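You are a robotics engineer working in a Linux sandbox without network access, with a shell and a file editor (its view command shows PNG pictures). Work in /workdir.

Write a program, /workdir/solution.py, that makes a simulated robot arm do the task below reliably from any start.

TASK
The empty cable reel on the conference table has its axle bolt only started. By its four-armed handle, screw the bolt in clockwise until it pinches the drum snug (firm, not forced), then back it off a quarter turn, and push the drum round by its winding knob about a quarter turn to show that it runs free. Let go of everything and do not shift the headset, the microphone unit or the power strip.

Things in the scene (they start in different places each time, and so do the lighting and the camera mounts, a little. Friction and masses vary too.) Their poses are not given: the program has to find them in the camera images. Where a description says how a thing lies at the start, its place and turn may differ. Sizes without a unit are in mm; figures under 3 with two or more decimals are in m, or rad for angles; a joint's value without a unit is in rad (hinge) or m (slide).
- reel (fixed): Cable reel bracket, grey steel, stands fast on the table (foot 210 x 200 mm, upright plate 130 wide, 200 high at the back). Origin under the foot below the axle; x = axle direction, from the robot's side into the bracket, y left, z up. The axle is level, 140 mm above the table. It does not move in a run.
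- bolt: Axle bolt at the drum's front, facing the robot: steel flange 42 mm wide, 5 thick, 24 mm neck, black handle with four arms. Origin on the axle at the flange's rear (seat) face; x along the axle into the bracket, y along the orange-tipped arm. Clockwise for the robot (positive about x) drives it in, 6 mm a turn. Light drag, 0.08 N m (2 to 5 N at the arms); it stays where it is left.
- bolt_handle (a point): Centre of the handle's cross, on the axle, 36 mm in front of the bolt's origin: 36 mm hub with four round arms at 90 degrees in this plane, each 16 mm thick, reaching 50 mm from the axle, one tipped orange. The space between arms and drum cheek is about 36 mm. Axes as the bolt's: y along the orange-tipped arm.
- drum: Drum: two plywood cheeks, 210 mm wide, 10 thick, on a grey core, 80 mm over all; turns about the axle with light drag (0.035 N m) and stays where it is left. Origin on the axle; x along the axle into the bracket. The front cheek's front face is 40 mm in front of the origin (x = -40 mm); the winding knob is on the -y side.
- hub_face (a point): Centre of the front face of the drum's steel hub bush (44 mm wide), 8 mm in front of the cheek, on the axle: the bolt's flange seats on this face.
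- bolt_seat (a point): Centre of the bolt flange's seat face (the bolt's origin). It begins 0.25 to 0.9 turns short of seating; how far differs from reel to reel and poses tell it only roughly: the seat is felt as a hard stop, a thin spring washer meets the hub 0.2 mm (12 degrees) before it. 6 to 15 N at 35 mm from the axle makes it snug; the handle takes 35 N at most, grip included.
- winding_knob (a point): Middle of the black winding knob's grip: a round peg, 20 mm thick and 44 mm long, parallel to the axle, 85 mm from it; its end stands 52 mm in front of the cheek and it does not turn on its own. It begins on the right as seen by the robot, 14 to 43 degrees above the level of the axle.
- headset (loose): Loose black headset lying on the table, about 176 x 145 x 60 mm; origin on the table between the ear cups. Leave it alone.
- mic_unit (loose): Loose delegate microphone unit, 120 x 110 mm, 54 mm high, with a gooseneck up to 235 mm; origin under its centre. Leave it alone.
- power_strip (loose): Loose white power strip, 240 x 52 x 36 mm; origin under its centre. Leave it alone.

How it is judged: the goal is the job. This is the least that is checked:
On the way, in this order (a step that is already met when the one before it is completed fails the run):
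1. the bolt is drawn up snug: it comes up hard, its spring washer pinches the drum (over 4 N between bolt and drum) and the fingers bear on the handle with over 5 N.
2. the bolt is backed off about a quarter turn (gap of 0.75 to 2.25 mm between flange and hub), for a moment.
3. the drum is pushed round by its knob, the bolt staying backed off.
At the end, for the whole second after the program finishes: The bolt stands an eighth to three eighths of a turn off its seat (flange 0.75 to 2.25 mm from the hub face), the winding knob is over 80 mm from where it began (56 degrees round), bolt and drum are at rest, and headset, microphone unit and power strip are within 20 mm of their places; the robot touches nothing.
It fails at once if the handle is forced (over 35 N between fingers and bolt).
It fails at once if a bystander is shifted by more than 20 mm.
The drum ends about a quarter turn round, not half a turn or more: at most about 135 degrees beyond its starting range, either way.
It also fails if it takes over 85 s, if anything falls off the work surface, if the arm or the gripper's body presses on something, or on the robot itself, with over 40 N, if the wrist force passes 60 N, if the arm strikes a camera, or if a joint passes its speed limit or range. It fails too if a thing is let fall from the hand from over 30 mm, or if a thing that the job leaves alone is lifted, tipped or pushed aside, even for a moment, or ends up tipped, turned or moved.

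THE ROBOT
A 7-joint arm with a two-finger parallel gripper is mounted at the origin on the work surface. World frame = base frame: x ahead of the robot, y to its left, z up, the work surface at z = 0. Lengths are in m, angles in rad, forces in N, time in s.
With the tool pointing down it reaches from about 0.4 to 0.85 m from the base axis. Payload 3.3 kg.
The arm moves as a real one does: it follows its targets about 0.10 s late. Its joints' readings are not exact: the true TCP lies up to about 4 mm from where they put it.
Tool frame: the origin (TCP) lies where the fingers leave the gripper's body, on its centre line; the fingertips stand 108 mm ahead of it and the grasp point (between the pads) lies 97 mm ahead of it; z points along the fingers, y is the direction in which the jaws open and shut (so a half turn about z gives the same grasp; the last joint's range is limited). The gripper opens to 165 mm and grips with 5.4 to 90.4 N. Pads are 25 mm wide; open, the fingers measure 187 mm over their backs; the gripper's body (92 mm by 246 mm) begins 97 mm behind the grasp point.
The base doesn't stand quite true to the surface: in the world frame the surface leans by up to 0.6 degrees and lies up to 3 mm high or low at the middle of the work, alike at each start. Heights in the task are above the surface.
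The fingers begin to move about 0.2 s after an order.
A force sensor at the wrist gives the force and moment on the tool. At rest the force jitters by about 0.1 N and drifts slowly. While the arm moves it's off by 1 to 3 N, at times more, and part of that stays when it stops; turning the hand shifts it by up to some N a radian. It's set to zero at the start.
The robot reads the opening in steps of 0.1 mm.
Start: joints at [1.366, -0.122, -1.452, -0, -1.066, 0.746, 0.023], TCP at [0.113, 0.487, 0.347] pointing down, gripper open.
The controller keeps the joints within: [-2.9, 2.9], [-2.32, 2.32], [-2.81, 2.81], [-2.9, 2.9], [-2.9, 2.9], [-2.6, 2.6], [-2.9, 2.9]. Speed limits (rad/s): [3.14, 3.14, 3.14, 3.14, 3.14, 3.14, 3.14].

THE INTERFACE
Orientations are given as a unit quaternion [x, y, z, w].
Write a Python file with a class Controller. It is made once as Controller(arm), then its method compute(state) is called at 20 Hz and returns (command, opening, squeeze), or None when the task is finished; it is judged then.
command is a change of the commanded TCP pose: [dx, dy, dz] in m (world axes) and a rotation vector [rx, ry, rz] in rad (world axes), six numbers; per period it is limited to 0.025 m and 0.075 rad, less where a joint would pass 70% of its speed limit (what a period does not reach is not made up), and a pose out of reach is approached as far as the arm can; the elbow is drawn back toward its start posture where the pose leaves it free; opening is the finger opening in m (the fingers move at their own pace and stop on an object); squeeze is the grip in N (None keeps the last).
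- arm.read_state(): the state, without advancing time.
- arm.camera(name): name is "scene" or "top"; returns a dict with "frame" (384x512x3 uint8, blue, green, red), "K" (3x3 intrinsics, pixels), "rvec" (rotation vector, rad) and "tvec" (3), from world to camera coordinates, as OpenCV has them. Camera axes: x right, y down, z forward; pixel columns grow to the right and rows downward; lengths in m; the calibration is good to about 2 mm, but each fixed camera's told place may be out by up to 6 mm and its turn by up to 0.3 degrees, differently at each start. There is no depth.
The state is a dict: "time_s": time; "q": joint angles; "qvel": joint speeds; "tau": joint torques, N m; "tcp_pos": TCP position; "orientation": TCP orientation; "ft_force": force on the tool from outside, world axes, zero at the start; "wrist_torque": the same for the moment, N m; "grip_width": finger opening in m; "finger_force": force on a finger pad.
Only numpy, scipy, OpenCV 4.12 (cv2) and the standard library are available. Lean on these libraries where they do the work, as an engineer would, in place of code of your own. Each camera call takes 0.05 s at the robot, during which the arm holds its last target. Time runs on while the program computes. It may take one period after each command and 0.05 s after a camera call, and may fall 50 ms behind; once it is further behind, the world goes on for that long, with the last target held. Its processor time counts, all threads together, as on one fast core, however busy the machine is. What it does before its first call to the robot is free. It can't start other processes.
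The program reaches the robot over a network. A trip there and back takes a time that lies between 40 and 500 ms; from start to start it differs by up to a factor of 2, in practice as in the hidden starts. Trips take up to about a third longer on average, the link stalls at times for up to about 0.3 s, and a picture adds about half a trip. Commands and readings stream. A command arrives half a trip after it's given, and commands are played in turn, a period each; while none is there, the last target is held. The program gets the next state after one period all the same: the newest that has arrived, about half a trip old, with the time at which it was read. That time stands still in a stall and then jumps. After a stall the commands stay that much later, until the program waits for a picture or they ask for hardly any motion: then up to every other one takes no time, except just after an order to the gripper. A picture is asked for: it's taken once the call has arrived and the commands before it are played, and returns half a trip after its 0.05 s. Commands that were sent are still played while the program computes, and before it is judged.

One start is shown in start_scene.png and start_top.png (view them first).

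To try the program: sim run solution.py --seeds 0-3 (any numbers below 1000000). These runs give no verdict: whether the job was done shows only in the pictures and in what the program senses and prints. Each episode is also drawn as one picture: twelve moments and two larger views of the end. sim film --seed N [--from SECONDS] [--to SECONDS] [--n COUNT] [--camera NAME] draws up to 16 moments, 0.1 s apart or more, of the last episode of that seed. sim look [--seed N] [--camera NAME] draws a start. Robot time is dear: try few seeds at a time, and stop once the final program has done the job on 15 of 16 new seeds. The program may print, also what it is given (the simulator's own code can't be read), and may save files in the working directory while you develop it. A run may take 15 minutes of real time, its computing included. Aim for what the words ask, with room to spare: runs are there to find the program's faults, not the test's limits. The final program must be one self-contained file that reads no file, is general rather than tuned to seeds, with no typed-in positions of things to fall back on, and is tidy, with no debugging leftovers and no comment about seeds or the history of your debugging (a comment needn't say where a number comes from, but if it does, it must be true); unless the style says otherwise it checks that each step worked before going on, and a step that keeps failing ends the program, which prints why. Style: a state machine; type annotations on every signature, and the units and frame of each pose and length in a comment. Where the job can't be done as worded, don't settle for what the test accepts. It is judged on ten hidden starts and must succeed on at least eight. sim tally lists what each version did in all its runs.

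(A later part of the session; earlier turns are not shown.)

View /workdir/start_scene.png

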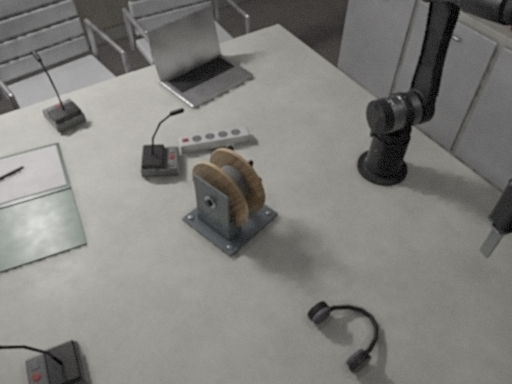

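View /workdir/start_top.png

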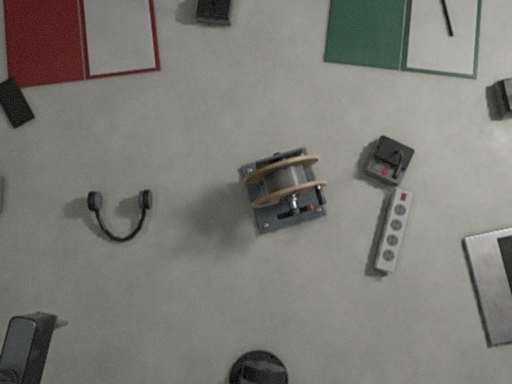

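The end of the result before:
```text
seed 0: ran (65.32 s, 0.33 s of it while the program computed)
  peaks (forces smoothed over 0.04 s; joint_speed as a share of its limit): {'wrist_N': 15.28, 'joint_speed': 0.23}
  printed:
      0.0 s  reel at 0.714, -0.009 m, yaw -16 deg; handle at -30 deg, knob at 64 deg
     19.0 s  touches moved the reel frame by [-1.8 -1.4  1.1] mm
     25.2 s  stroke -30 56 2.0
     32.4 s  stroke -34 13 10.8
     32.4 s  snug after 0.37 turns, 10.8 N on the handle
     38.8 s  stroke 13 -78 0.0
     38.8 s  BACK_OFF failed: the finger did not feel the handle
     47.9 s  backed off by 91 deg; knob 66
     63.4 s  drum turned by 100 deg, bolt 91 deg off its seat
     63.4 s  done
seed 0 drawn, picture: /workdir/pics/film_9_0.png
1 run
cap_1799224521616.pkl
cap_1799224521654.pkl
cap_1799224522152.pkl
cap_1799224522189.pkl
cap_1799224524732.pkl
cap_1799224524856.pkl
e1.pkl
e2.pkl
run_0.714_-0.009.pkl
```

View /workdir/pics/film_9_0.png

```bash
cd /workdir; cat > dev/v4.py <<'E'
import numpy as np,pickle,sys
np.set_printoptions(linewidth=200,precision=1,suppress=True,sign=' ')
log,pics,rep,reels=pickle.load(open(sys.argv[1],'rb'))
t0,t1,k=float(sys.argv[2]),float(sys.argv[3]),int(sys.argv[4])
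S=np.array([1e3,1e3,1e3,57.3])
for l in log[::k]:
    if t0<=l['time_s']<=t1:
        print('%.2f'%l['time_s'],None if l['paddle'] is None else (np.array(l['paddle'][:4])*S),None if l['paddle'] is None else np.array(l['meas'][:3])*1e3,'w %.1f L %.1f'%(l['grip_width']*1e3,2*l['finger_force']),l['ft_force'],'qv %.3f e %.1f'%(abs(l['qvel']).max(),1e3*np.linalg.norm(l['p']-l['tcp_pos'])))
E
python3 dev/v4.py data/run_0.714_-0.009.pkl 0 70 5
```

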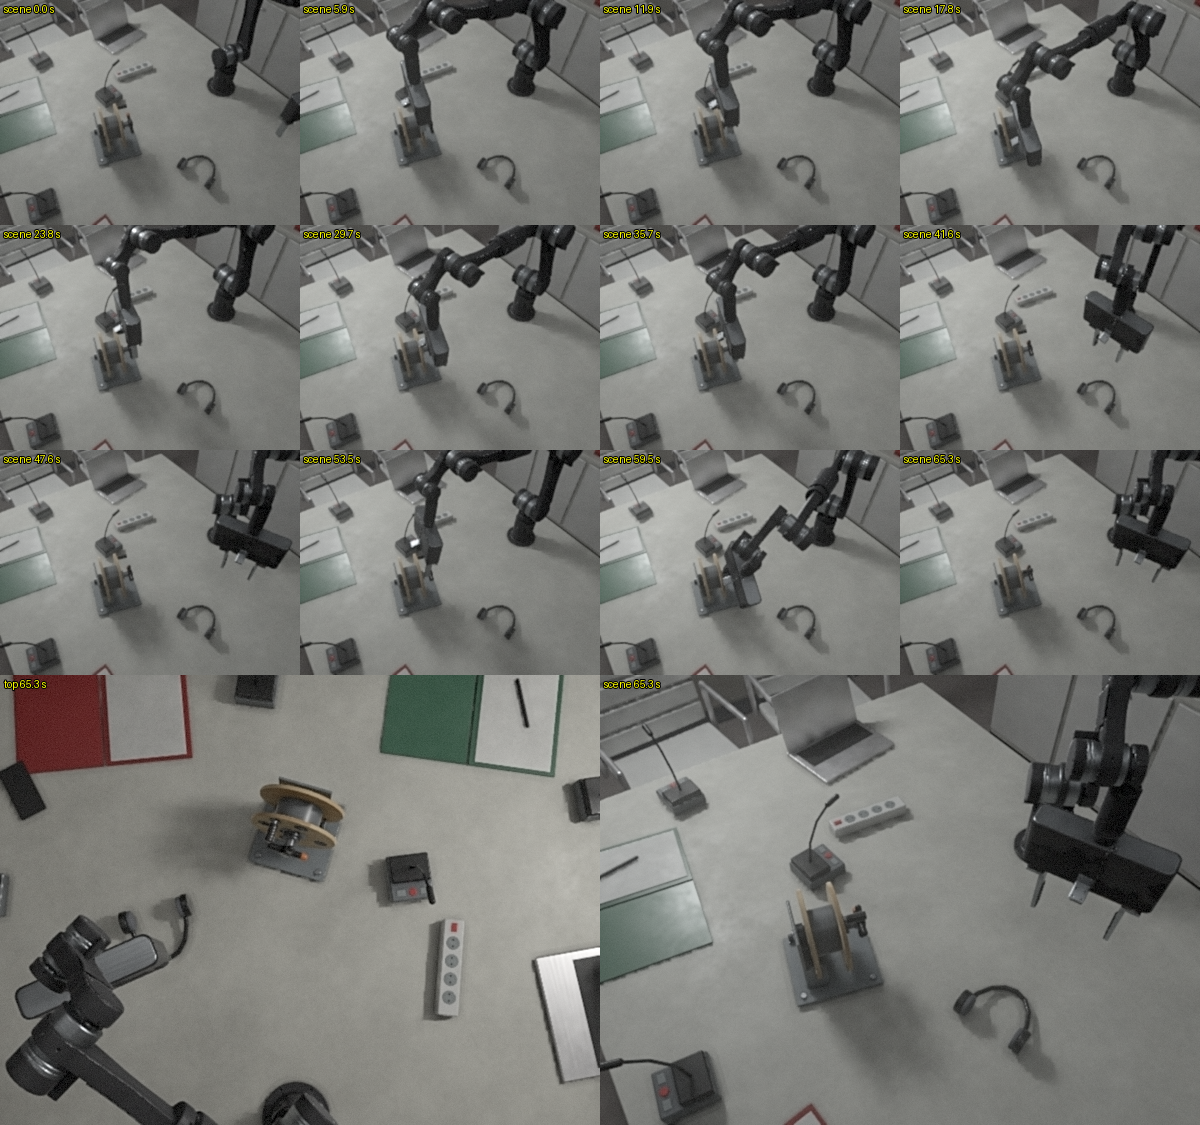

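```text
0.00 None None w 165.3 L 0.0 [ 0.  0.  0.] qv 0.002 e 0.0
0.95 None None w 100.0 L 0.0 [-0.1 -0.3 -0. ] qv 0.007 e 12.5
1.20 None None w 100.0 L 0.0 [-0.1  0.9 -0.5] qv 0.285 e 37.2
1.45 None None w 100.0 L 0.0 [ 0.2 -0.7 -0.2] qv 0.509 e 54.3
1.70 None None w 100.0 L 0.0 [ 1.8 -0.3 -0.2] qv 0.535 e 56.0
1.95 None None w 100.0 L 0.0 [ 3.9 -0.9 -0.6] qv 0.533 e 57.5
2.20 None None w 100.0 L 0.0 [ 2.3 -1.9  0. ] qv 0.533 e 59.2
2.45 None None w 100.0 L 0.0 [ 3.9 -1.7 -0.5] qv 0.534 e 60.9
2.70 None None w 100.0 L 0.0 [ 4.4 -2.7 -1. ] qv 0.533 e 62.5
2.95 None None w 100.0 L 0.0 [ 5.4 -4.3  0.5] qv 0.533 e 64.2
3.20 None None w 100.0 L 0.0 [ 4.6 -6.2 -0.2] qv 0.530 e 58.6
3.45 None None w 100.0 L 0.0 [ 4.6 -6.9  0.8] qv 0.328 e 27.1
3.70 None None w 100.0 L 0.0 [ 4.8 -8.2  0. ] qv 0.073 e 2.3
3.95 None None w 100.0 L 0.0 [ 4.5 -7.  -0.3] qv 0.018 e 2.6
4.20 None None w 100.0 L 0.0 [ 4.6 -6.9 -0.1] qv 0.011 e 3.2
4.45 [-78.7   0.  144.4   0. ] [-85.6  -0.5 152.6] w 100.0 L 0.0 [ 4.5 -6.4  0.1] qv 0.055 e 11.0
4.70 [-58.    0.  130.5   0. ] [-73.2   1.7 140. ] w 100.0 L 0.0 [ 4.1 -7.4  0. ] qv 0.181 e 17.9
4.95 [-38.8   0.  117.6   0. ] [-51.5   1.4 126.3] w 100.0 L 0.0 [ 4.7 -6.9 -0.2] qv 0.189 e 15.5
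5.20 [-35.   0. 115.   0.] [-34.1   1.3 115.3] w 100.0 L 0.0 [ 4.8 -7.6 -0.6] qv 0.069 e 1.6
5.45 [-35.   0. 115.   0.] [-33.3   2.3 114.8] w 100.0 L 0.0 [ 4.5 -7.2  0. ] qv 0.018 e 2.9
5.70 [-35.   0. 115.   0.] [-34.5   1.5 115. ] w 100.0 L 0.0 [ 4.4 -7.1 -0.1] qv 0.003 e 1.6
5.95 [-35.    0.  113.8   0. ] [-33.8   1.2 115. ] w 100.0 L 0.0 [ 4.8 -7.3 -0.1] qv 0.008 e 2.1
6.20 [-35.    0.  111.8   0. ] [-33.3   0.9 113.5] w 100.0 L 0.0 [ 4.6 -7.1  0. ] qv 0.027 e 2.5
6.45 [-35.    0.  109.8   0. ] [-33.7   1.  110.3] w 100.0 L 0.0 [ 4.6 -6.9 -0.2] qv 0.022 e 1.8
6.70 [-35.    0.  107.8   0. ] [-33.8   1.1 108.9] w 100.0 L 0.0 [ 4.8 -6.9  0.1] qv 0.019 e 2.0
6.95 [-35.    0.  105.8   0. ] [-33.8   1.2 107.1] w 100.0 L 0.0 [ 4.4 -6.8  0.2] qv 0.017 e 2.2
7.20 [-35.    0.  104.6   0. ] [-33.8   1.2 106.2] w 100.0 L 4.7 [ 3.7 -6.3  4.6] qv 0.012 e 2.4
7.45 [-35.    0.  109.6   0. ] [-33.7   1.3 106.1] w 100.0 L 5.6 [ 3.6 -6.5  5.6] qv 0.001 e 3.8
7.70 [-35.   0. 115.   0.] [-34.1   1.5 111.6] w 100.0 L 0.0 [ 4.6 -6.8 -0. ] qv 0.085 e 3.7
7.95 [-46.9   0.  117.    0. ] [-33.9   1.4 114.3] w 100.0 L 0.0 [ 4.8 -6.9 -0.5] qv 0.033 e 13.1
8.20 [-65.6   0.  117.    0. ] [-49.6   3.8 116.5] w 100.0 L 0.0 [ 4.2 -7.   0.1] qv 0.261 e 16.5
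8.45 [-66.5   0.  112.    0. ] [-65.4   0.2 117.2] w 100.0 L 0.0 [ 4.  -6.8  0.5] qv 0.049 e 5.2
8.70 [-66.5   0.   99.5   0. ] [-65.8   0.4 108.6] w 100.0 L 0.0 [ 4.5 -7.4  0.2] qv 0.102 e 9.2
8.95 [-66.5   0.   90.4   0. ] [-66.1   1.1  96. ] w 100.0 L 0.0 [ 3.8 -7.5 -0.3] qv 0.093 e 5.7
9.20 [-66.5   0.   90.    0. ] [-65.6   1.4  89.8] w 100.0 L 0.0 [ 4.5 -7.2 -0.3] qv 0.010 e 1.7
9.45 [-65.7   0.   90.    0. ] [-65.2   1.4  89.9] w 100.0 L 0.0 [ 4.5 -7.1  0. ] qv 0.001 e 1.5
9.70 [-63.7   0.   90.    0. ] [-65.1   1.7  89.9] w 100.0 L 0.0 [ 4.  -7.3 -0.1] qv 0.013 e 2.3
9.95 [-61.7   0.   90.    0. ] [-62.5   1.4  90.2] w 100.0 L 0.0 [ 4.5 -7.2  0.2] qv 0.029 e 1.8
10.20 [-59.7   0.   90.    0. ] [-60.4   1.3  89.8] w 100.0 L 0.0 [ 4.5 -7.  -0. ] qv 0.024 e 1.6
10.45 [-57.7   0.   90.    0. ] [-58.3   1.3  89.8] w 100.0 L 0.0 [ 4.5 -6.9 -0.1] qv 0.024 e 1.6
10.70 [-55.7   0.   90.    0. ] [-56.3   1.3  89.8] w 100.0 L 0.0 [ 4.8 -7.1  0.2] qv 0.022 e 1.6
10.95 [-53.7   0.   90.    0. ] [-54.3   1.3  89.8] w 100.0 L 0.0 [ 4.6 -7.1 -0. ] qv 0.023 e 1.6
11.20 [-52.1   0.   90.    0. ] [-53.9   1.6  89.8] w 100.0 L 3.3 [ 1.3 -5.7  1.2] qv 0.022 e 2.1
11.45 [-55.1   0.   90.    0. ] [-53.8   1.8  89.9] w 100.0 L 6.4 [-1.8 -4.9  2.6] qv 0.003 e 2.6
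11.70 [-65.2   0.   90.    0. ] [-53.9   1.5  89.8] w 100.0 L 0.0 [ 4.5 -7.4  0. ] qv 0.133 e 11.2
11.95 [-63.6  -4.4  90.    0. ] [-62.6   1.6  89.9] w 100.0 L 0.0 [ 4.7 -7.2 -0.3] qv 0.028 e 6.1
12.20 [-62.5 -27.3  90.    0. ] [-62.1  -4.3  89.9] w 100.0 L 0.0 [ 4.6 -9.1  0.4] qv 0.117 e 22.9
12.45 [-62.5 -52.3  90.    0. ] [-61.5 -31.7  90. ] w 100.0 L 0.0 [ 3.8 -7.   0.4] qv 0.158 e 20.7
12.70 [-62.5 -77.3  90.    0. ] [-61.7 -58.5  89.8] w 100.0 L 0.0 [ 4.4 -7.6 -0.1] qv 0.145 e 18.9
12.95 [ -62.5 -102.3   90.     0. ] [-61.3 -82.3  89.8] w 100.0 L 0.0 [ 4.5 -7.7  0.3] qv 0.146 e 20.1
13.20 [ -62.5 -122.6   90.     0. ] [ -61.2 -107.    89.8] w 100.0 L 0.0 [ 4.5 -7.   0.3] qv 0.155 e 15.8
13.45 [ -60.6 -124.5   84.3    0. ] [ -60.3 -123.3   89.6] w 100.0 L 0.0 [ 4.1 -6.1  0.5] qv 0.031 e 5.6
13.70 [ -53.2 -124.5   61.5    0. ] [ -57.8 -124.3   81.7] w 100.0 L 0.0 [ 4.6 -7.   0.7] qv 0.118 e 20.9
13.95 [ -45.4 -124.5   37.7    0. ] [ -50.3 -123.5   55.8] w 100.0 L 0.0 [ 3.6 -7.1  0.2] qv 0.111 e 18.8
14.20 [ -37.7 -124.5   14.3    0. ] [ -42.3 -123.2   31.8] w 100.0 L 0.0 [ 4.5 -6.9  0. ] qv 0.102 e 18.2
14.45 [ -35.  -124.5    6.     0. ] [ -35.2 -123.1   10. ] w 100.0 L 0.0 [ 4.6 -7.1 -0.9] qv 0.071 e 4.3
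14.70 [ -35.  -124.5    6.     0. ] [ -33.  -123.5    5.6] w 100.0 L 0.0 [ 4.6 -7.2 -0.2] qv 0.012 e 2.1
14.95 [ -35.  -124.5    6.     0. ] [ -34.1 -122.9    5.8] w 100.0 L 0.0 [ 4.6 -7.1 -0.2] qv 0.009 e 1.9
15.20 [ -35.  -123.7    6.     0. ] [ -33.7 -123.1    5.7] w 100.0 L 0.0 [ 4.5 -7.3 -0. ] qv 0.009 e 1.4
15.45 [ -35.  -121.7    6.     0. ] [ -33.4 -122.2    5.4] w 100.0 L 0.0 [ 4.7 -7.   0.3] qv 0.011 e 1.7
15.70 [ -35.  -119.7    6.     0. ] [ -33.8 -119.8    4.2] w 100.0 L 0.0 [ 4.7 -7.  -0.1] qv 0.019 e 2.2
15.95 [ -35.  -117.7    6.     0. ] [ -33.7 -117.9    5.5] w 100.0 L 0.0 [ 4.6 -6.7 -0.1] qv 0.016 e 1.4
16.20 [ -35.  -115.7    6.     0. ] [ -33.7 -115.9    5.8] w 100.0 L 0.0 [ 4.6 -7.  -0.3] qv 0.013 e 1.2
16.40 [ -35.  -113.7    6.     0. ] [ -33.7 -114.3    5.8] w 100.0 L 0.0 [ 4.1 -7.1  0. ] qv 0.013 e 1.3
16.70 [ -35.  -111.7    6.     0. ] [ -33.7 -112.4    5.8] w 100.0 L 0.0 [ 4.4 -6.8 -0.2] qv 0.012 e 1.4
16.95 [ -35.  -109.7    6.     0. ] [ -33.7 -110.4    5.8] w 100.0 L 0.0 [ 4.7 -7.2 -0.2] qv 0.013 e 1.4
17.20 [ -35.  -107.7    6.     0. ] [ -33.6 -108.8    5.8] w 100.0 L 0.9 [ 4.8 -6.1  0. ] qv 0.015 e 1.7
17.45 [ -35.  -106.9    6.     0. ] [ -33.5 -108.7    5.8] w 99.9 L 4.8 [ 3.8 -2.1  0.3] qv 0.023 e 1.8
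17.70 [ -35.  -114.4    6.     0. ] [ -33.5 -108.7    5.8] w 99.9 L 5.7 [ 4.2 -1.3  0. ] qv 0.009 e 6.4
17.95 [ -35. -124.    6.    0.] [ -34.8 -110.5    6.4] w 100.0 L 0.0 [ 3.5 -6.9  0.3] qv 0.088 e 13.2
18.20 [ -39.6 -126.2    9.9    0. ] [ -33.3 -124.5    5.9] w 100.0 L 0.0 [ 4.4 -7.7 -0.6] qv 0.066 e 7.4
18.45 [ -57.9 -125.5   25.4    0. ] [ -39.8 -125.    11.3] w 100.0 L 0.0 [ 4.7 -7.1 -0.3] qv 0.169 e 22.8
18.70 [ -77.  -124.8   41.5    0. ] [ -59.  -123.2   28.4] w 100.0 L 0.0 [ 4.9 -7.4 -0.2] qv 0.195 e 22.3
18.95 [ -87.  -124.5   50.     0. ] [ -80.3 -124.4   44.3] w 100.0 L 0.0 [ 3.9 -6.9 -0.2] qv 0.150 e 8.8
19.20 [ -87.  -105.1   53.    -6. ] [ -85.6 -116.5   62.6] w 100.0 L 0.0 [ 4.2 -6.4  1.8] qv 0.177 e 14.5
19.45 [-87.  -72.8  58.  -16. ] [-84.6 -87.7  66.5] w 100.0 L 0.0 [ 4.  -6.5  0. ] qv 0.548 e 15.8
19.70 [-87.  -40.6  63.  -26.1] [-85.9 -58.2  66.7] w 100.0 L 0.0 [ 4.2 -6.3 -0.7] qv 0.519 e 10.8
19.95 [-87.  -27.9  64.5 -30. ] [-85.8 -34.4  63.5] w 100.0 L 0.0 [ 4.3 -7.9 -0.2] qv 0.361 e 2.1
20.20 [-87.  -27.9  55.  -30. ] [-85.7 -27.6  62.9] w 100.0 L 0.0 [ 4.9 -7.4  0. ] qv 0.019 e 8.2
20.45 [-87.  -27.9  42.5 -30. ] [-85.8 -27.4  51.7] w 100.0 L 0.0 [ 4.4 -7.1 -0.3] qv 0.128 e 9.2
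20.70 [-87.  -27.9  30.5 -30. ] [-85.6 -26.5  39.2] w 100.0 L 0.0 [ 4.8 -7.2 -0.4] qv 0.118 e 8.8
20.95 [-87.  -27.7  27.5 -30. ] [-85.8 -26.5  28.4] w 100.0 L 0.0 [ 4.2 -7.5 -0.4] qv 0.060 e 1.9
21.20 [-87.  -23.7  28.7 -30. ] [-85.7 -26.3  26.9] w 100.0 L 0.0 [ 4.5 -7.1  0.1] qv 0.014 e 3.3
21.45 [-87.  -18.5  29.7 -29.6] [-85.7 -22.8  28.1] w 100.0 L 0.0 [ 4.5 -7.1 -0.1] qv 0.034 e 5.3
21.70 [-87. -15.  30. -26.] [-85.4 -18.2  27.9] w 100.0 L 0.0 [ 4.3 -7.2 -0.4] qv 0.146 e 10.4
21.95 [-87.  -12.1  30.3 -21.4] [-85.4 -15.8  28.3] w 100.0 L 2.1 [ 5.2 -5.6 -1.8] qv 0.225 e 12.3
22.20 [-87.   -9.5  30.8 -16.4] [-85.4 -13.   28.9] w 100.0 L 2.6 [ 5.6 -5.2 -3.3] qv 0.250 e 12.6
22.45 [-87.   -6.8  31.  -11.4] [-85.5 -10.   29.7] w 100.0 L 2.6 [ 6.  -4.7 -2.5] qv 0.269 e 12.2
22.70 [-87.   -4.   31.   -6.3] [-85.9  -7.3  30.5] w 100.0 L 2.7 [ 5.6 -4.2 -1.4] qv 0.289 e 12.0
22.95 [-87.   -1.3  30.7  -1.2] [-85.9  -4.6  30.5] w 100.0 L 2.5 [ 5.4 -3.9 -1.6] qv 0.309 e 12.0
23.20 [-87.    1.5  30.2   3.9] [-86.   -2.   30.6] w 100.0 L 2.4 [ 5.  -3.6 -1.1] qv 0.329 e 11.9
23.45 [-87.    4.2  29.5   9.1] [-86.1   0.7  30.8] w 100.0 L 2.4 [ 5.4 -3.7 -0.3] qv 0.350 e 11.7
23.70 [-87.    6.7  28.5  14.1] [-86.1   3.3  30.3] w 100.0 L 2.3 [ 5.1 -3.7  0.2] qv 0.364 e 11.2
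23.95 [-87.    7.4  28.2  15.5] [-86.3   8.4  29.8] w 100.0 L 2.3 [ 5.8 -4.8  0.8] qv 0.207 e 1.3
24.20 [-87.    7.4  28.2  15.5] [-86.4   9.1  29. ] w 100.0 L 1.9 [ 5.5 -5.4  1.2] qv 0.004 e 2.0
24.45 [-87.    5.2  29.1  11.1] [-86.4  11.9  28. ] w 100.0 L 2.3 [ 4.9 -4.9  1.2] qv 0.184 e 14.4
24.70 [-87.    4.8  35.3  10.2] [-88.2   6.8  28.4] w 100.0 L 0.0 [ 4.2 -2.8  0.3] qv 0.177 e 7.2
24.95 [-87.    4.8  58.4  10.2] [-86.    7.2  38.5] w 100.0 L 0.0 [ 4.7 -6.8 -0.7] qv 0.147 e 20.2
25.20 [-87.    4.4  65.    9.8] [-85.3   7.   59.9] w 100.0 L 0.0 [ 4.6 -7.2  0.9] qv 0.098 e 6.0
25.45 [-87.   -2.2  65.    2.2] [-84.9  17.1  65.5] w 100.0 L 0.0 [ 4.3 -8.6  0.3] qv 0.322 e 32.9
25.70 [-87.  -10.9  65.   -7.8] [-86.7   8.6  65.7] w 100.0 L 0.0 [ 3.8 -7.5  0.7] qv 0.643 e 37.1
25.95 [-87.  -19.7  65.  -17.8] [-85.7  -2.8  66.9] w 100.0 L 0.0 [ 4.9 -7.   0.8] qv 0.580 e 35.1
26.20 [-87.  -28.1  65.  -27.5] [-85.7 -12.1  67.7] w 100.0 L 0.0 [ 4.1 -7.6 -0.7] qv 0.528 e 33.9
26.45 [-87.  -30.3  64.5 -30. ] [-86.2 -28.8  65. ] w 100.0 L 0.0 [ 4.9 -6.6 -1. ] qv 0.315 e 6.2
26.70 [-87.  -30.3  55.  -30. ] [-85.4 -29.7  64.2] w 100.0 L 0.0 [ 4.6 -7.   0.6] qv 0.021 e 9.5
26.92 [-87.  -30.3  42.5 -30. ] [-85.5 -29.8  53.8] w 100.0 L 0.0 [ 4.4 -7.  -0.4] qv 0.134 e 11.4
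27.20 [-87.  -30.3  30.3 -30. ] [-85.  -28.   45.9] w 100.0 L 0.0 [ 4.5 -7.4  0.4] qv 0.020 e 15.8
27.45 [-87.  -30.1  26.6 -30. ] [-85.8 -29.6  37. ] w 100.0 L 0.0 [ 4.6 -7.2  0.4] qv 0.118 e 10.5
27.70 [-87.  -26.1  28.  -30. ] [-85.9 -29.2  26.6] w 100.0 L 0.0 [ 4.3 -7.4 -0.5] qv 0.042 e 3.5
27.95 [-87.  -20.8  29.3 -30. ] [-85.6 -28.2  26.2] w 100.0 L 0.0 [ 4.3 -7.4 -0. ] qv 0.022 e 8.0
28.20 [-87.  -16.5  29.9 -28. ] [-85.7 -24.8  27. ] w 100.0 L 0.0 [ 4.2 -7.1 -0.4] qv 0.031 e 12.6
28.45 [-87.  -13.4  30.1 -23.7] [-85.4 -20.5  26.7] w 100.0 L 0.4 [ 4.3 -7.4 -0.3] qv 0.104 e 20.5
28.70 [-87.  -10.7  30.6 -18.8] [-85.4 -18.3  27.1] w 100.0 L 2.2 [ 5.3 -5.5 -1.1] qv 0.222 e 24.2
28.95 [-87.   -8.   30.9 -13.8] [-85.4 -15.5  27.9] w 100.0 L 2.8 [ 5.8 -4.7 -1.9] qv 0.245 e 24.6
29.20 [-87.   -5.3  31.   -8.7] [-85.4 -12.6  28.7] w 100.0 L 2.6 [ 6.2 -5.8 -2.7] qv 0.264 e 24.4
29.45 [-87.   -2.6  30.9  -3.6] [-85.9  -9.8  29.8] w 100.0 L 2.7 [ 5.6 -4.4 -1.1] qv 0.288 e 24.0
29.70 [-87.    0.2  30.5   1.5] [-86.   -7.7  29.9] w 99.9 L 3.3 [ 6.3 -3.6 -2.3] qv 0.306 e 24.3
29.95 [-87.    2.9  29.9   6.6] [-86.   -8.   29.7] w 99.9 L 8.4 [ 6.9  2.2 -2.1] qv 0.343 e 26.6
30.15 [-87.    3.4  29.7   7.7] [-86.1 -10.3  29.9] w 92.1 L 10.6 [ 6.8  3.6  0.5] qv 0.341 e 18.9
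30.45 [-87.    3.4  29.7   7.7] [-86.2 -10.7  30.2] w 78.3 L 10.5 [ 7.2  2.7 -0.3] qv 0.066 e 2.9
30.70 [-87.    3.4  29.7   7.7] [-86.2 -10.7  30.2] w 80.0 L 10.7 [ 7.4  3.6  1. ] qv 0.003 e 3.3
30.95 [-87.    3.4  29.7   7.7] [-86.2 -10.7  30.1] w 80.0 L 10.8 [ 7.5  3.4  1.8] qv 0.003 e 3.3
31.20 [-87.    2.1  29.9   5.3] [-86.3  -9.4  30.5] w 80.0 L 10.8 [ 7.7  3.3  2.3] qv 0.001 e 4.9
31.45 [-87.   -3.   30.5  -4.4] [-86.2  -3.9  31.4] w 85.7 L 10.4 [ 7.8  1.9  0.6] qv 0.574 e 23.5
31.70 [-87.   -6.7  31.  -11.2] [-86.5   0.1  31. ] w 99.8 L 2.0 [ 6.5 -5.   0.7] qv 0.580 e 17.6
31.95 [-87.   -6.8  41.  -11.4] [-87.5  -3.6  30.2] w 100.0 L 0.0 [ 4.3 -6.6 -1. ] qv 0.070 e 11.2
32.20 [-87.   -6.8  62.4 -11.4] [-85.6  -4.1  46.1] w 100.0 L 0.0 [ 4.5 -7.1 -0.4] qv 0.198 e 16.6
32.45 [-87.   -2.1  65.  -10.2] [-85.2  -6.7  63.9] w 100.0 L 0.0 [ 4.6 -6.5  0.4] qv 0.041 e 7.2
32.70 [-87.   16.4  65.   -5.3] [-85.6  -3.4  63.9] w 100.0 L 0.0 [ 5.2 -5.6  0. ] qv 0.302 e 27.6
32.95 [-87.   33.7  65.   -0.7] [-85.3  17.8  66.3] w 100.0 L 0.0 [ 4.9 -7.1 -0.2] qv 0.377 e 22.7
33.20 [-87.   36.5  63.5   0. ] [-86.4  39.7  65.9] w 100.0 L 0.0 [ 3.6 -7.7 -0.1] qv 0.134 e 3.2
33.45 [-87.   36.5  52.5   0. ] [-86.6  38.1  61.5] w 100.0 L 0.0 [ 4.6 -6.7  0.4] qv 0.069 e 9.2
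33.70 [-87.   36.5  40.    0. ] [-86.6  36.5  49.7] w 100.0 L 0.0 [ 4.9 -6.8  0.3] qv 0.090 e 9.7
33.95 [-87.   36.5  27.6   0. ] [-86.2  36.6  37.9] w 100.0 L 0.0 [ 4.6 -7.2  0.5] qv 0.085 e 10.4
34.20 [-87.   36.3  23.3   0. ] [-85.9  37.3  26.8] w 100.0 L 0.0 [ 4.7 -7.1 -0.5] qv 0.054 e 3.9
34.45 [-87.   32.7  25.3  -0. ] [-85.9  37.7  23.2] w 100.0 L 0.0 [ 4.6 -7.2  0.1] qv 0.014 e 5.6
34.70 [-87.   27.6  27.5  -0. ] [-86.   34.7  24.3] w 100.0 L 0.0 [ 4.5 -7.2  0.3] qv 0.047 e 7.9
34.95 [-87.   22.3  29.   -0. ] [-85.9  27.5  27.4] w 100.0 L 0.0 [ 4.8 -7.3 -0. ] qv 0.035 e 5.6
35.20 [-87.   16.9  29.8  -0. ] [-85.8  22.3  29. ] w 100.0 L 0.0 [ 4.4 -6.9  0. ] qv 0.032 e 5.6
35.45 [-87.   12.5  30.2  -2. ] [-85.4  21.4  29. ] w 100.0 L 2.7 [ 3.5 -9.8  0.2] qv 0.071 e 12.4
35.70 [-87.    9.8  30.7  -6.9] [-85.3  18.   29.9] w 100.0 L 3.5 [  2.4 -10.3   3.7] qv 0.276 e 15.7
35.95 [-87.    7.1  31.  -11.9] [-85.3  12.   30.5] w 100.0 L 3.7 [ 3.9 -9.4  4.7] qv 0.300 e 13.3
36.20 [-87.    4.4  31.  -16.9] [-85.4   9.4  30.4] w 100.0 L 3.8 [ 4.  -9.6  4.8] qv 0.286 e 13.3
36.45 [-87.    1.7  30.8 -22. ] [-85.5   6.7  30.4] w 100.0 L 4.1 [ 4.1 -8.8  5.7] qv 0.267 e 13.4
36.70 [-87.   -1.1  30.3 -27.2] [-85.5   2.8  30.6] w 100.0 L 4.3 [ 3.7 -7.4  6.4] qv 0.254 e 12.8
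36.95 [-87.   -3.8  29.6 -32.3] [-85.6  -2.   30.4] w 100.0 L 3.5 [ 5.2 -6.5  4.2] qv 0.256 e 11.1
37.20 [-87.   -6.3  28.7 -37.3] [-85.6  -3.4  30. ] w 100.0 L 4.2 [ 5.  -5.8  6. ] qv 0.263 e 11.8
37.45 [-87.   -6.9  28.5 -38.4] [-85.7  -8.6  28.4] w 100.0 L 4.0 [ 5.2 -4.1  4.2] qv 0.126 e 1.2
37.70 [-87.   -6.9  28.5 -38.4] [-86.   -7.3  27.4] w 100.0 L 0.0 [ 4.4 -7.5  0.1] qv 0.012 e 1.3
37.95 [-87.   -5.7  28.9 -36.2] [-85.7  -7.6  26.8] w 100.0 L 0.0 [ 4.4 -7.2  0.3] qv 0.007 e 7.6
38.20 [-87.   -4.2  30.5 -33.1] [-85.1  -5.4  27.7] w 100.0 L 0.0 [ 4.5 -7.5  0.6] qv 0.277 e 7.2
38.45 [-87.   -4.2  49.5 -33.1] [-84.8  -1.   30.1] w 100.0 L 0.0 [ 4.5 -7.3 -2.6] qv 0.082 e 19.8
38.70 [-87.   -4.2  64.9 -33.1] [-86.3  -2.5  53.5] w 100.0 L 0.0 [ 5.2 -7.5  0. ] qv 0.215 e 11.4
38.95 [-87.   -4.2  75.  -33.1] [-86.7  -4.4  65.3] w 100.0 L 0.0 [ 4.8 -7.2 -0.3] qv 0.048 e 9.7
39.20 [-87.   -4.2 100.  -33.1] [-85.3  -1.8  78.2] w 100.0 L 0.0 [ 3.9 -7.2 -0.8] qv 0.247 e 22.0
39.45 [-87.   -4.2 119.2 -29.1] [-85.6 -10.6 103.8] w 100.0 L 0.0 [ 4.3 -7.8  0.1] qv 0.185 e 23.6
39.70 [-87.   -4.2 129.7 -19.2] [-85.7 -23.1 119. ] w 100.0 L 0.0 [ 5.9 -6.5  0.1] qv 0.497 e 38.3
39.95 [-87.   -4.2 140.1  -9.3] [-84.8 -22.9 131. ] w 100.0 L 0.0 [ 4.6 -6.7 -0.1] qv 0.543 e 37.5
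40.20 [-87.   -4.2 149.   -1. ] [-84.7 -20.3 142.2] w 100.0 L 0.0 [ 4.8 -7.   0.7] qv 0.604 e 31.0
40.45 None None w 100.0 L 0.0 [ 3.6 -7.6  0.6] qv 0.183 e 8.1
40.70 None None w 100.0 L 0.0 [ 5.4 -9.1  0.3] qv 0.193 e 42.4
40.95 None None w 100.0 L 0.0 [ 5.8 -8.1 -0.3] qv 0.459 e 72.8
41.20 None None w 100.0 L 0.0 [ 4.5 -5.7  0.7] qv 0.628 e 73.5
41.45 None None w 100.0 L 0.0 [ 6.  -5.3 -1.5] qv 0.590 e 68.2
41.70 None None w 100.0 L 0.0 [ 4.8 -4.1 -0.4] qv 0.582 e 55.2
41.95 None None w 100.0 L 0.0 [ 3.2 -3.5 -0. ] qv 0.345 e 24.3
42.20 None None w 100.0 L 0.0 [ 3.6 -2.3 -0.1] qv 0.061 e 1.6
42.45 None None w 100.0 L 0.0 [ 4.2 -3.2 -0. ] qv 0.005 e 0.0
43.20 None None w 100.0 L 0.0 [ 3.2 -2.4 -0.3] qv 0.092 e 18.7
43.45 None None w 100.0 L 0.0 [ 3.5 -2.6 -0.2] qv 0.361 e 47.4
43.70 None None w 100.0 L 0.0 [ 5.  -3.9  0.2] qv 0.585 e 64.9
43.88 None None w 100.0 L 0.0 [ 5.6 -5.2  0.5] qv 0.594 e 94.7
44.20 None None w 100.0 L 0.0 [ 5.1 -4.4  0.9] qv 0.541 e 101.1
44.45 None None w 100.0 L 0.0 [ 4.8 -3.8 -0.6] qv 0.560 e 70.6
44.70 None None w 100.0 L 0.0 [ 5.8 -8.1 -0.6] qv 0.266 e 19.0
44.95 None None w 100.0 L 0.0 [ 5.  -7.4 -0.2] qv 0.022 e 1.9
45.20 None None w 100.0 L 0.0 [ 4.5 -6.4  0. ] qv 0.023 e 1.3
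45.45 [-87.   0. 150.   0.] [-86.6  -1.3 150.1] w 100.0 L 0.0 [ 4.5 -7.3 -0.2] qv 0.005 e 1.3
45.70 None None w 100.0 L 0.0 [ 4.4 -7.2  0.1] qv 0.015 e 1.2
45.95 None None w 100.0 L 0.0 [ 4.8 -7.1 -0.4] qv 0.054 e 28.7
46.20 None None w 100.0 L 0.0 [ 5.8 -8.4 -0.2] qv 0.340 e 68.8
46.45 None None w 100.0 L 0.0 [ 6.5 -4.5 -1.4] qv 0.577 e 86.0
46.70 None None w 100.0 L 0.0 [ 4.  -4.  -0.2] qv 0.593 e 79.2
46.95 None None w 100.0 L 0.0 [ 4.7 -2.6 -1.1] qv 0.592 e 72.9
47.20 None None w 100.0 L 0.0 [ 4. -3. -1.] qv 0.478 e 43.1
47.45 None None w 100.0 L 0.0 [ 3.2 -2.7  0.4] qv 0.200 e 9.8
47.70 None None w 100.0 L 0.0 [ 4.2 -3.2 -0.1] qv 0.013 e 1.4
48.48 None None w 100.0 L 0.0 [ 4.2 -3.1 -0. ] qv 0.002 e 3.9
48.73 None None w 116.3 L 0.0 [ 3.3 -3.4 -0.2] qv 0.194 e 30.4
48.98 None None w 139.9 L 0.0 [ 4.4 -3.9  0.5] qv 0.458 e 58.7
49.23 None None w 140.0 L 0.0 [ 4.  -1.9 -0.1] qv 0.581 e 66.5
49.48 None None w 140.0 L 0.0 [ 5.2 -5.4  0.2] qv 0.579 e 70.2
49.73 None None w 140.0 L 0.0 [ 5.2 -7.   1.4] qv 0.555 e 58.9
49.98 None None w 140.0 L 0.0 [ 5.4 -8.2 -0.1] qv 0.301 e 22.8
50.23 None None w 140.0 L 0.0 [ 4.8 -7.8  0. ] qv 0.033 e 1.5
50.48 None None w 140.0 L 0.0 [ 4.3 -7.  -0.2] qv 0.024 e 0.8
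50.73 [-86.8   1.  150.    0. ] [-86.9  -1.5 150.1] w 140.0 L 0.0 [ 4.4 -6.7  0. ] qv 0.005 e 2.5
50.98 [-82.8  19.6 150.    0. ] [-86.5  -0.5 150.1] w 140.0 L 0.0 [ 4.3 -5.9  0.1] qv 0.029 e 20.0
51.23 [-77.6  44.  150.    0. ] [-82.8  14.2 149.4] w 140.0 L 0.0 [ 5.4 -6.3  0.3] qv 0.232 e 29.8
51.48 [-72.3  68.4 150.    0. ] [-79.1  39.8 150.1] w 140.0 L 0.0 [ 5.  -6.5  0.4] qv 0.234 e 28.8
51.73 [-67.1  92.9 150.    0. ] [-73.6  64.  150. ] w 140.0 L 0.0 [ 4.1 -7.2  0.9] qv 0.222 e 28.9
51.98 [-64.  107.2 139.6   0. ] [-68.3  88.3 149.9] w 140.0 L 0.0 [ 4.2 -7.1  0.7] qv 0.212 e 21.8
52.23 [-64.  107.2 114.6   0. ] [-64.3 110.  144.5] w 140.0 L 0.0 [ 4.3 -9.3  1.5] qv 0.211 e 30.0
52.48 [-64.  107.2  89.6   0. ] [-64.2 110.1 120.4] w 140.0 L 0.0 [ 4.7 -7.7  1.4] qv 0.204 e 30.8
52.73 [-64.  107.2  64.6   0. ] [-63.9 108.2  95.6] w 140.0 L 0.0 [ 4.5 -6.2  0.7] qv 0.192 e 31.0
52.98 [-64.  107.2  50.4   0. ] [-63.8 108.1  70.8] w 140.0 L 0.0 [ 4.4 -7.5  1.5] qv 0.183 e 20.4
53.23 [-64.  107.2  42.9   0. ] [-64.1 108.6  52.5] w 140.0 L 0.0 [ 5.  -7.3  0.5] qv 0.057 e 9.7
53.48 [-64.  107.2  30.4   0. ] [-63.3 108.7  47.1] w 140.0 L 0.0 [ 4.  -6.9  2.2] qv 0.070 e 16.8
53.73 [-64.  107.2  17.9   0. ] [-63.7 108.9  33.9] w 140.0 L 0.0 [ 4.4 -7.2  1. ] qv 0.085 e 16.1
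53.98 [-64.  107.2   6.9   0. ] [-63.8 108.8  20.9] w 140.0 L 0.0 [ 4.7 -7.3  0.8] qv 0.080 e 14.1
54.23 [-64.  106.5   5.4   0. ] [-63.9 108.8   8.8] w 140.0 L 0.0 [ 4.6 -7.   0.9] qv 0.060 e 4.1
54.48 [-64.  101.7   5.4   0. ] [-63.8 108.7   5. ] w 140.0 L 0.0 [ 4.5 -7.   1.2] qv 0.017 e 7.0
54.73 [-64.   96.5   5.4   0. ] [-64.8 105.6   3.4] w 140.0 L 0.0 [ 4.1 -6.9  0.9] qv 0.117 e 9.2
54.98 [-64.   94.9   6.4   0. ] [-64.   97.7   4.5] w 140.0 L 0.0 [ 4.3 -6.6  1.1] qv 0.026 e 3.3
55.23 [-64.   92.5  13.2   0. ] [-63.6  96.2   5.9] w 140.0 L 0.0 [ 4.5 -7.1  0.6] qv 0.026 e 8.2
55.48 [-64.   89.1  20.7   0. ] [-63.   94.2  12.7] w 140.0 L 0.0 [ 4.7 -7.   1.2] qv 0.058 e 9.6
55.73 [-64.   85.   27.9   0. ] [-63.5  91.1  20.3] w 140.0 L 0.2 [ 4.7 -8.2  0.8] qv 0.058 e 9.7
55.98 [-64.   80.2  34.6   0. ] [-63.8  88.4  27.2] w 140.0 L 0.4 [ 4.  -7.4  0.6] qv 0.060 e 11.0
56.23 [-64.   74.8  40.8   0. ] [-63.6  84.7  34.4] w 140.1 L 3.3 [  3.1 -10.6   2.2] qv 0.062 e 11.6
56.48 [-64.   68.8  46.5   0. ] [-63.6  80.3  41.3] w 140.1 L 6.4 [  1.8 -13.2   5.2] qv 0.062 e 12.2
56.73 [-64.   62.3  51.5   0. ] [-63.5  75.4  47.7] w 140.1 L 7.8 [  1.  -14.5   7.2] qv 0.060 e 13.0
56.98 [-64.   55.3  55.9   0. ] [-63.5  70.   53.6] w 140.1 L 9.3 [ -0.4 -15.3   9.5] qv 0.059 e 14.0
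57.23 [-64.   48.   59.6   0. ] [-63.4  64.1  59.1] w 140.1 L 8.6 [ -0.9 -16.7   9.9] qv 0.052 e 15.1
57.48 [-64.   40.3  62.6   0. ] [-64.7  47.1  58.8] w 140.0 L 0.9 [ 4.9 -7.4  1.7] qv 0.060 e 8.0
57.73 [-64.   32.4  64.8   0. ] [-64.7  41.5  61.4] w 140.0 L 0.4 [ 4.  -7.5  0.6] qv 0.048 e 9.8
57.98 [-64.   24.2  66.3   0. ] [-63.8  35.7  64.3] w 140.0 L 0.7 [ 3.9 -7.3  1.1] qv 0.053 e 11.6
58.23 [-64.   16.3  66.9  -0.2] [-63.4  26.9  66.1] w 140.0 L 0.6 [ 4.3 -7.7  1.7] qv 0.054 e 11.1
58.48 [-64.   13.5  67.   -4.8] [-63.4  24.1  65.2] w 140.0 L 0.5 [ 4.6 -8.   1.9] qv 0.113 e 19.7
58.73 [-64.   13.5  67.  -11.7] [-63.4  23.9  64.3] w 140.0 L 0.5 [ 3.9 -7.4  1.6] qv 0.420 e 25.1
58.98 [-64.   13.5  67.  -18.6] [-63.3  22.5  64.1] w 140.0 L 0.5 [ 4.1 -7.3  1.8] qv 0.413 e 24.2
59.23 [-64.   13.5  67.  -24.9] [-63.   20.6  64.6] w 140.0 L 0.5 [ 4.3 -7.1  1.8] qv 0.373 e 21.2
59.48 [-64.  15.  67. -26.] [-62.9  11.1  66.4] w 140.0 L 0.0 [ 5.  -5.9  0.4] qv 0.219 e 1.8
59.73 [-64.  23.  67. -26.] [-63.6  14.   66.2] w 140.0 L 0.0 [ 5.1 -6.2  0.5] qv 0.021 e 9.0
59.98 [-64.   23.5  73.  -26. ] [-63.2  23.8  66.8] w 140.0 L 0.0 [ 5.  -7.   1.2] qv 0.037 e 6.3
60.23 [-64.   23.5  97.  -26. ] [-63.6  28.   73.7] w 140.0 L 0.0 [ 4.5 -6.6  0.6] qv 0.198 e 23.7
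60.48 [-66.5  23.5 118.2 -23.2] [-63.8  20.3 101.5] w 140.0 L 0.0 [ 4.4 -6.3  0.9] qv 0.234 e 22.4
60.73 [-74.6  23.5 131.1 -14. ] [-68.2   4.6 119.3] w 140.0 L 0.0 [ 5.4 -5.7 -0.2] qv 0.529 e 40.8
60.98 [-82.9  23.5 143.7  -4.7] [-75.7   4.6 132.8] w 140.0 L 0.0 [ 5.3 -7.   0.8] qv 0.672 e 41.0
61.23 [-87.   23.5 150.   -0. ] [-83.4  15.9 144.8] w 140.0 L 0.0 [ 4.4 -6.6  0.8] qv 0.590 e 18.2
61.48 None None w 140.0 L 0.0 [ 4.3 -8.   0. ] qv 0.050 e 20.8
61.71 None None w 140.0 L 0.0 [ 5.7 -7.9 -0.4] qv 0.269 e 61.7
61.98 None None w 140.0 L 0.0 [ 6.4 -6.3  0. ] qv 0.548 e 82.1
62.23 None None w 140.0 L 0.0 [ 5.4 -5.   0.6] qv 0.590 e 76.2
62.48 None None w 140.0 L 0.0 [ 4.9 -3.7  0.4] qv 0.593 e 71.7
62.73 None None w 140.0 L 0.0 [ 4.8 -3.7 -0.5] qv 0.517 e 46.6
62.98 None None w 140.0 L 0.0 [ 2.7 -2.5 -0. ] qv 0.245 e 13.8
63.23 None None w 140.0 L 0.0 [ 4.1 -2.7 -0.1] qv 0.013 e 1.4
```

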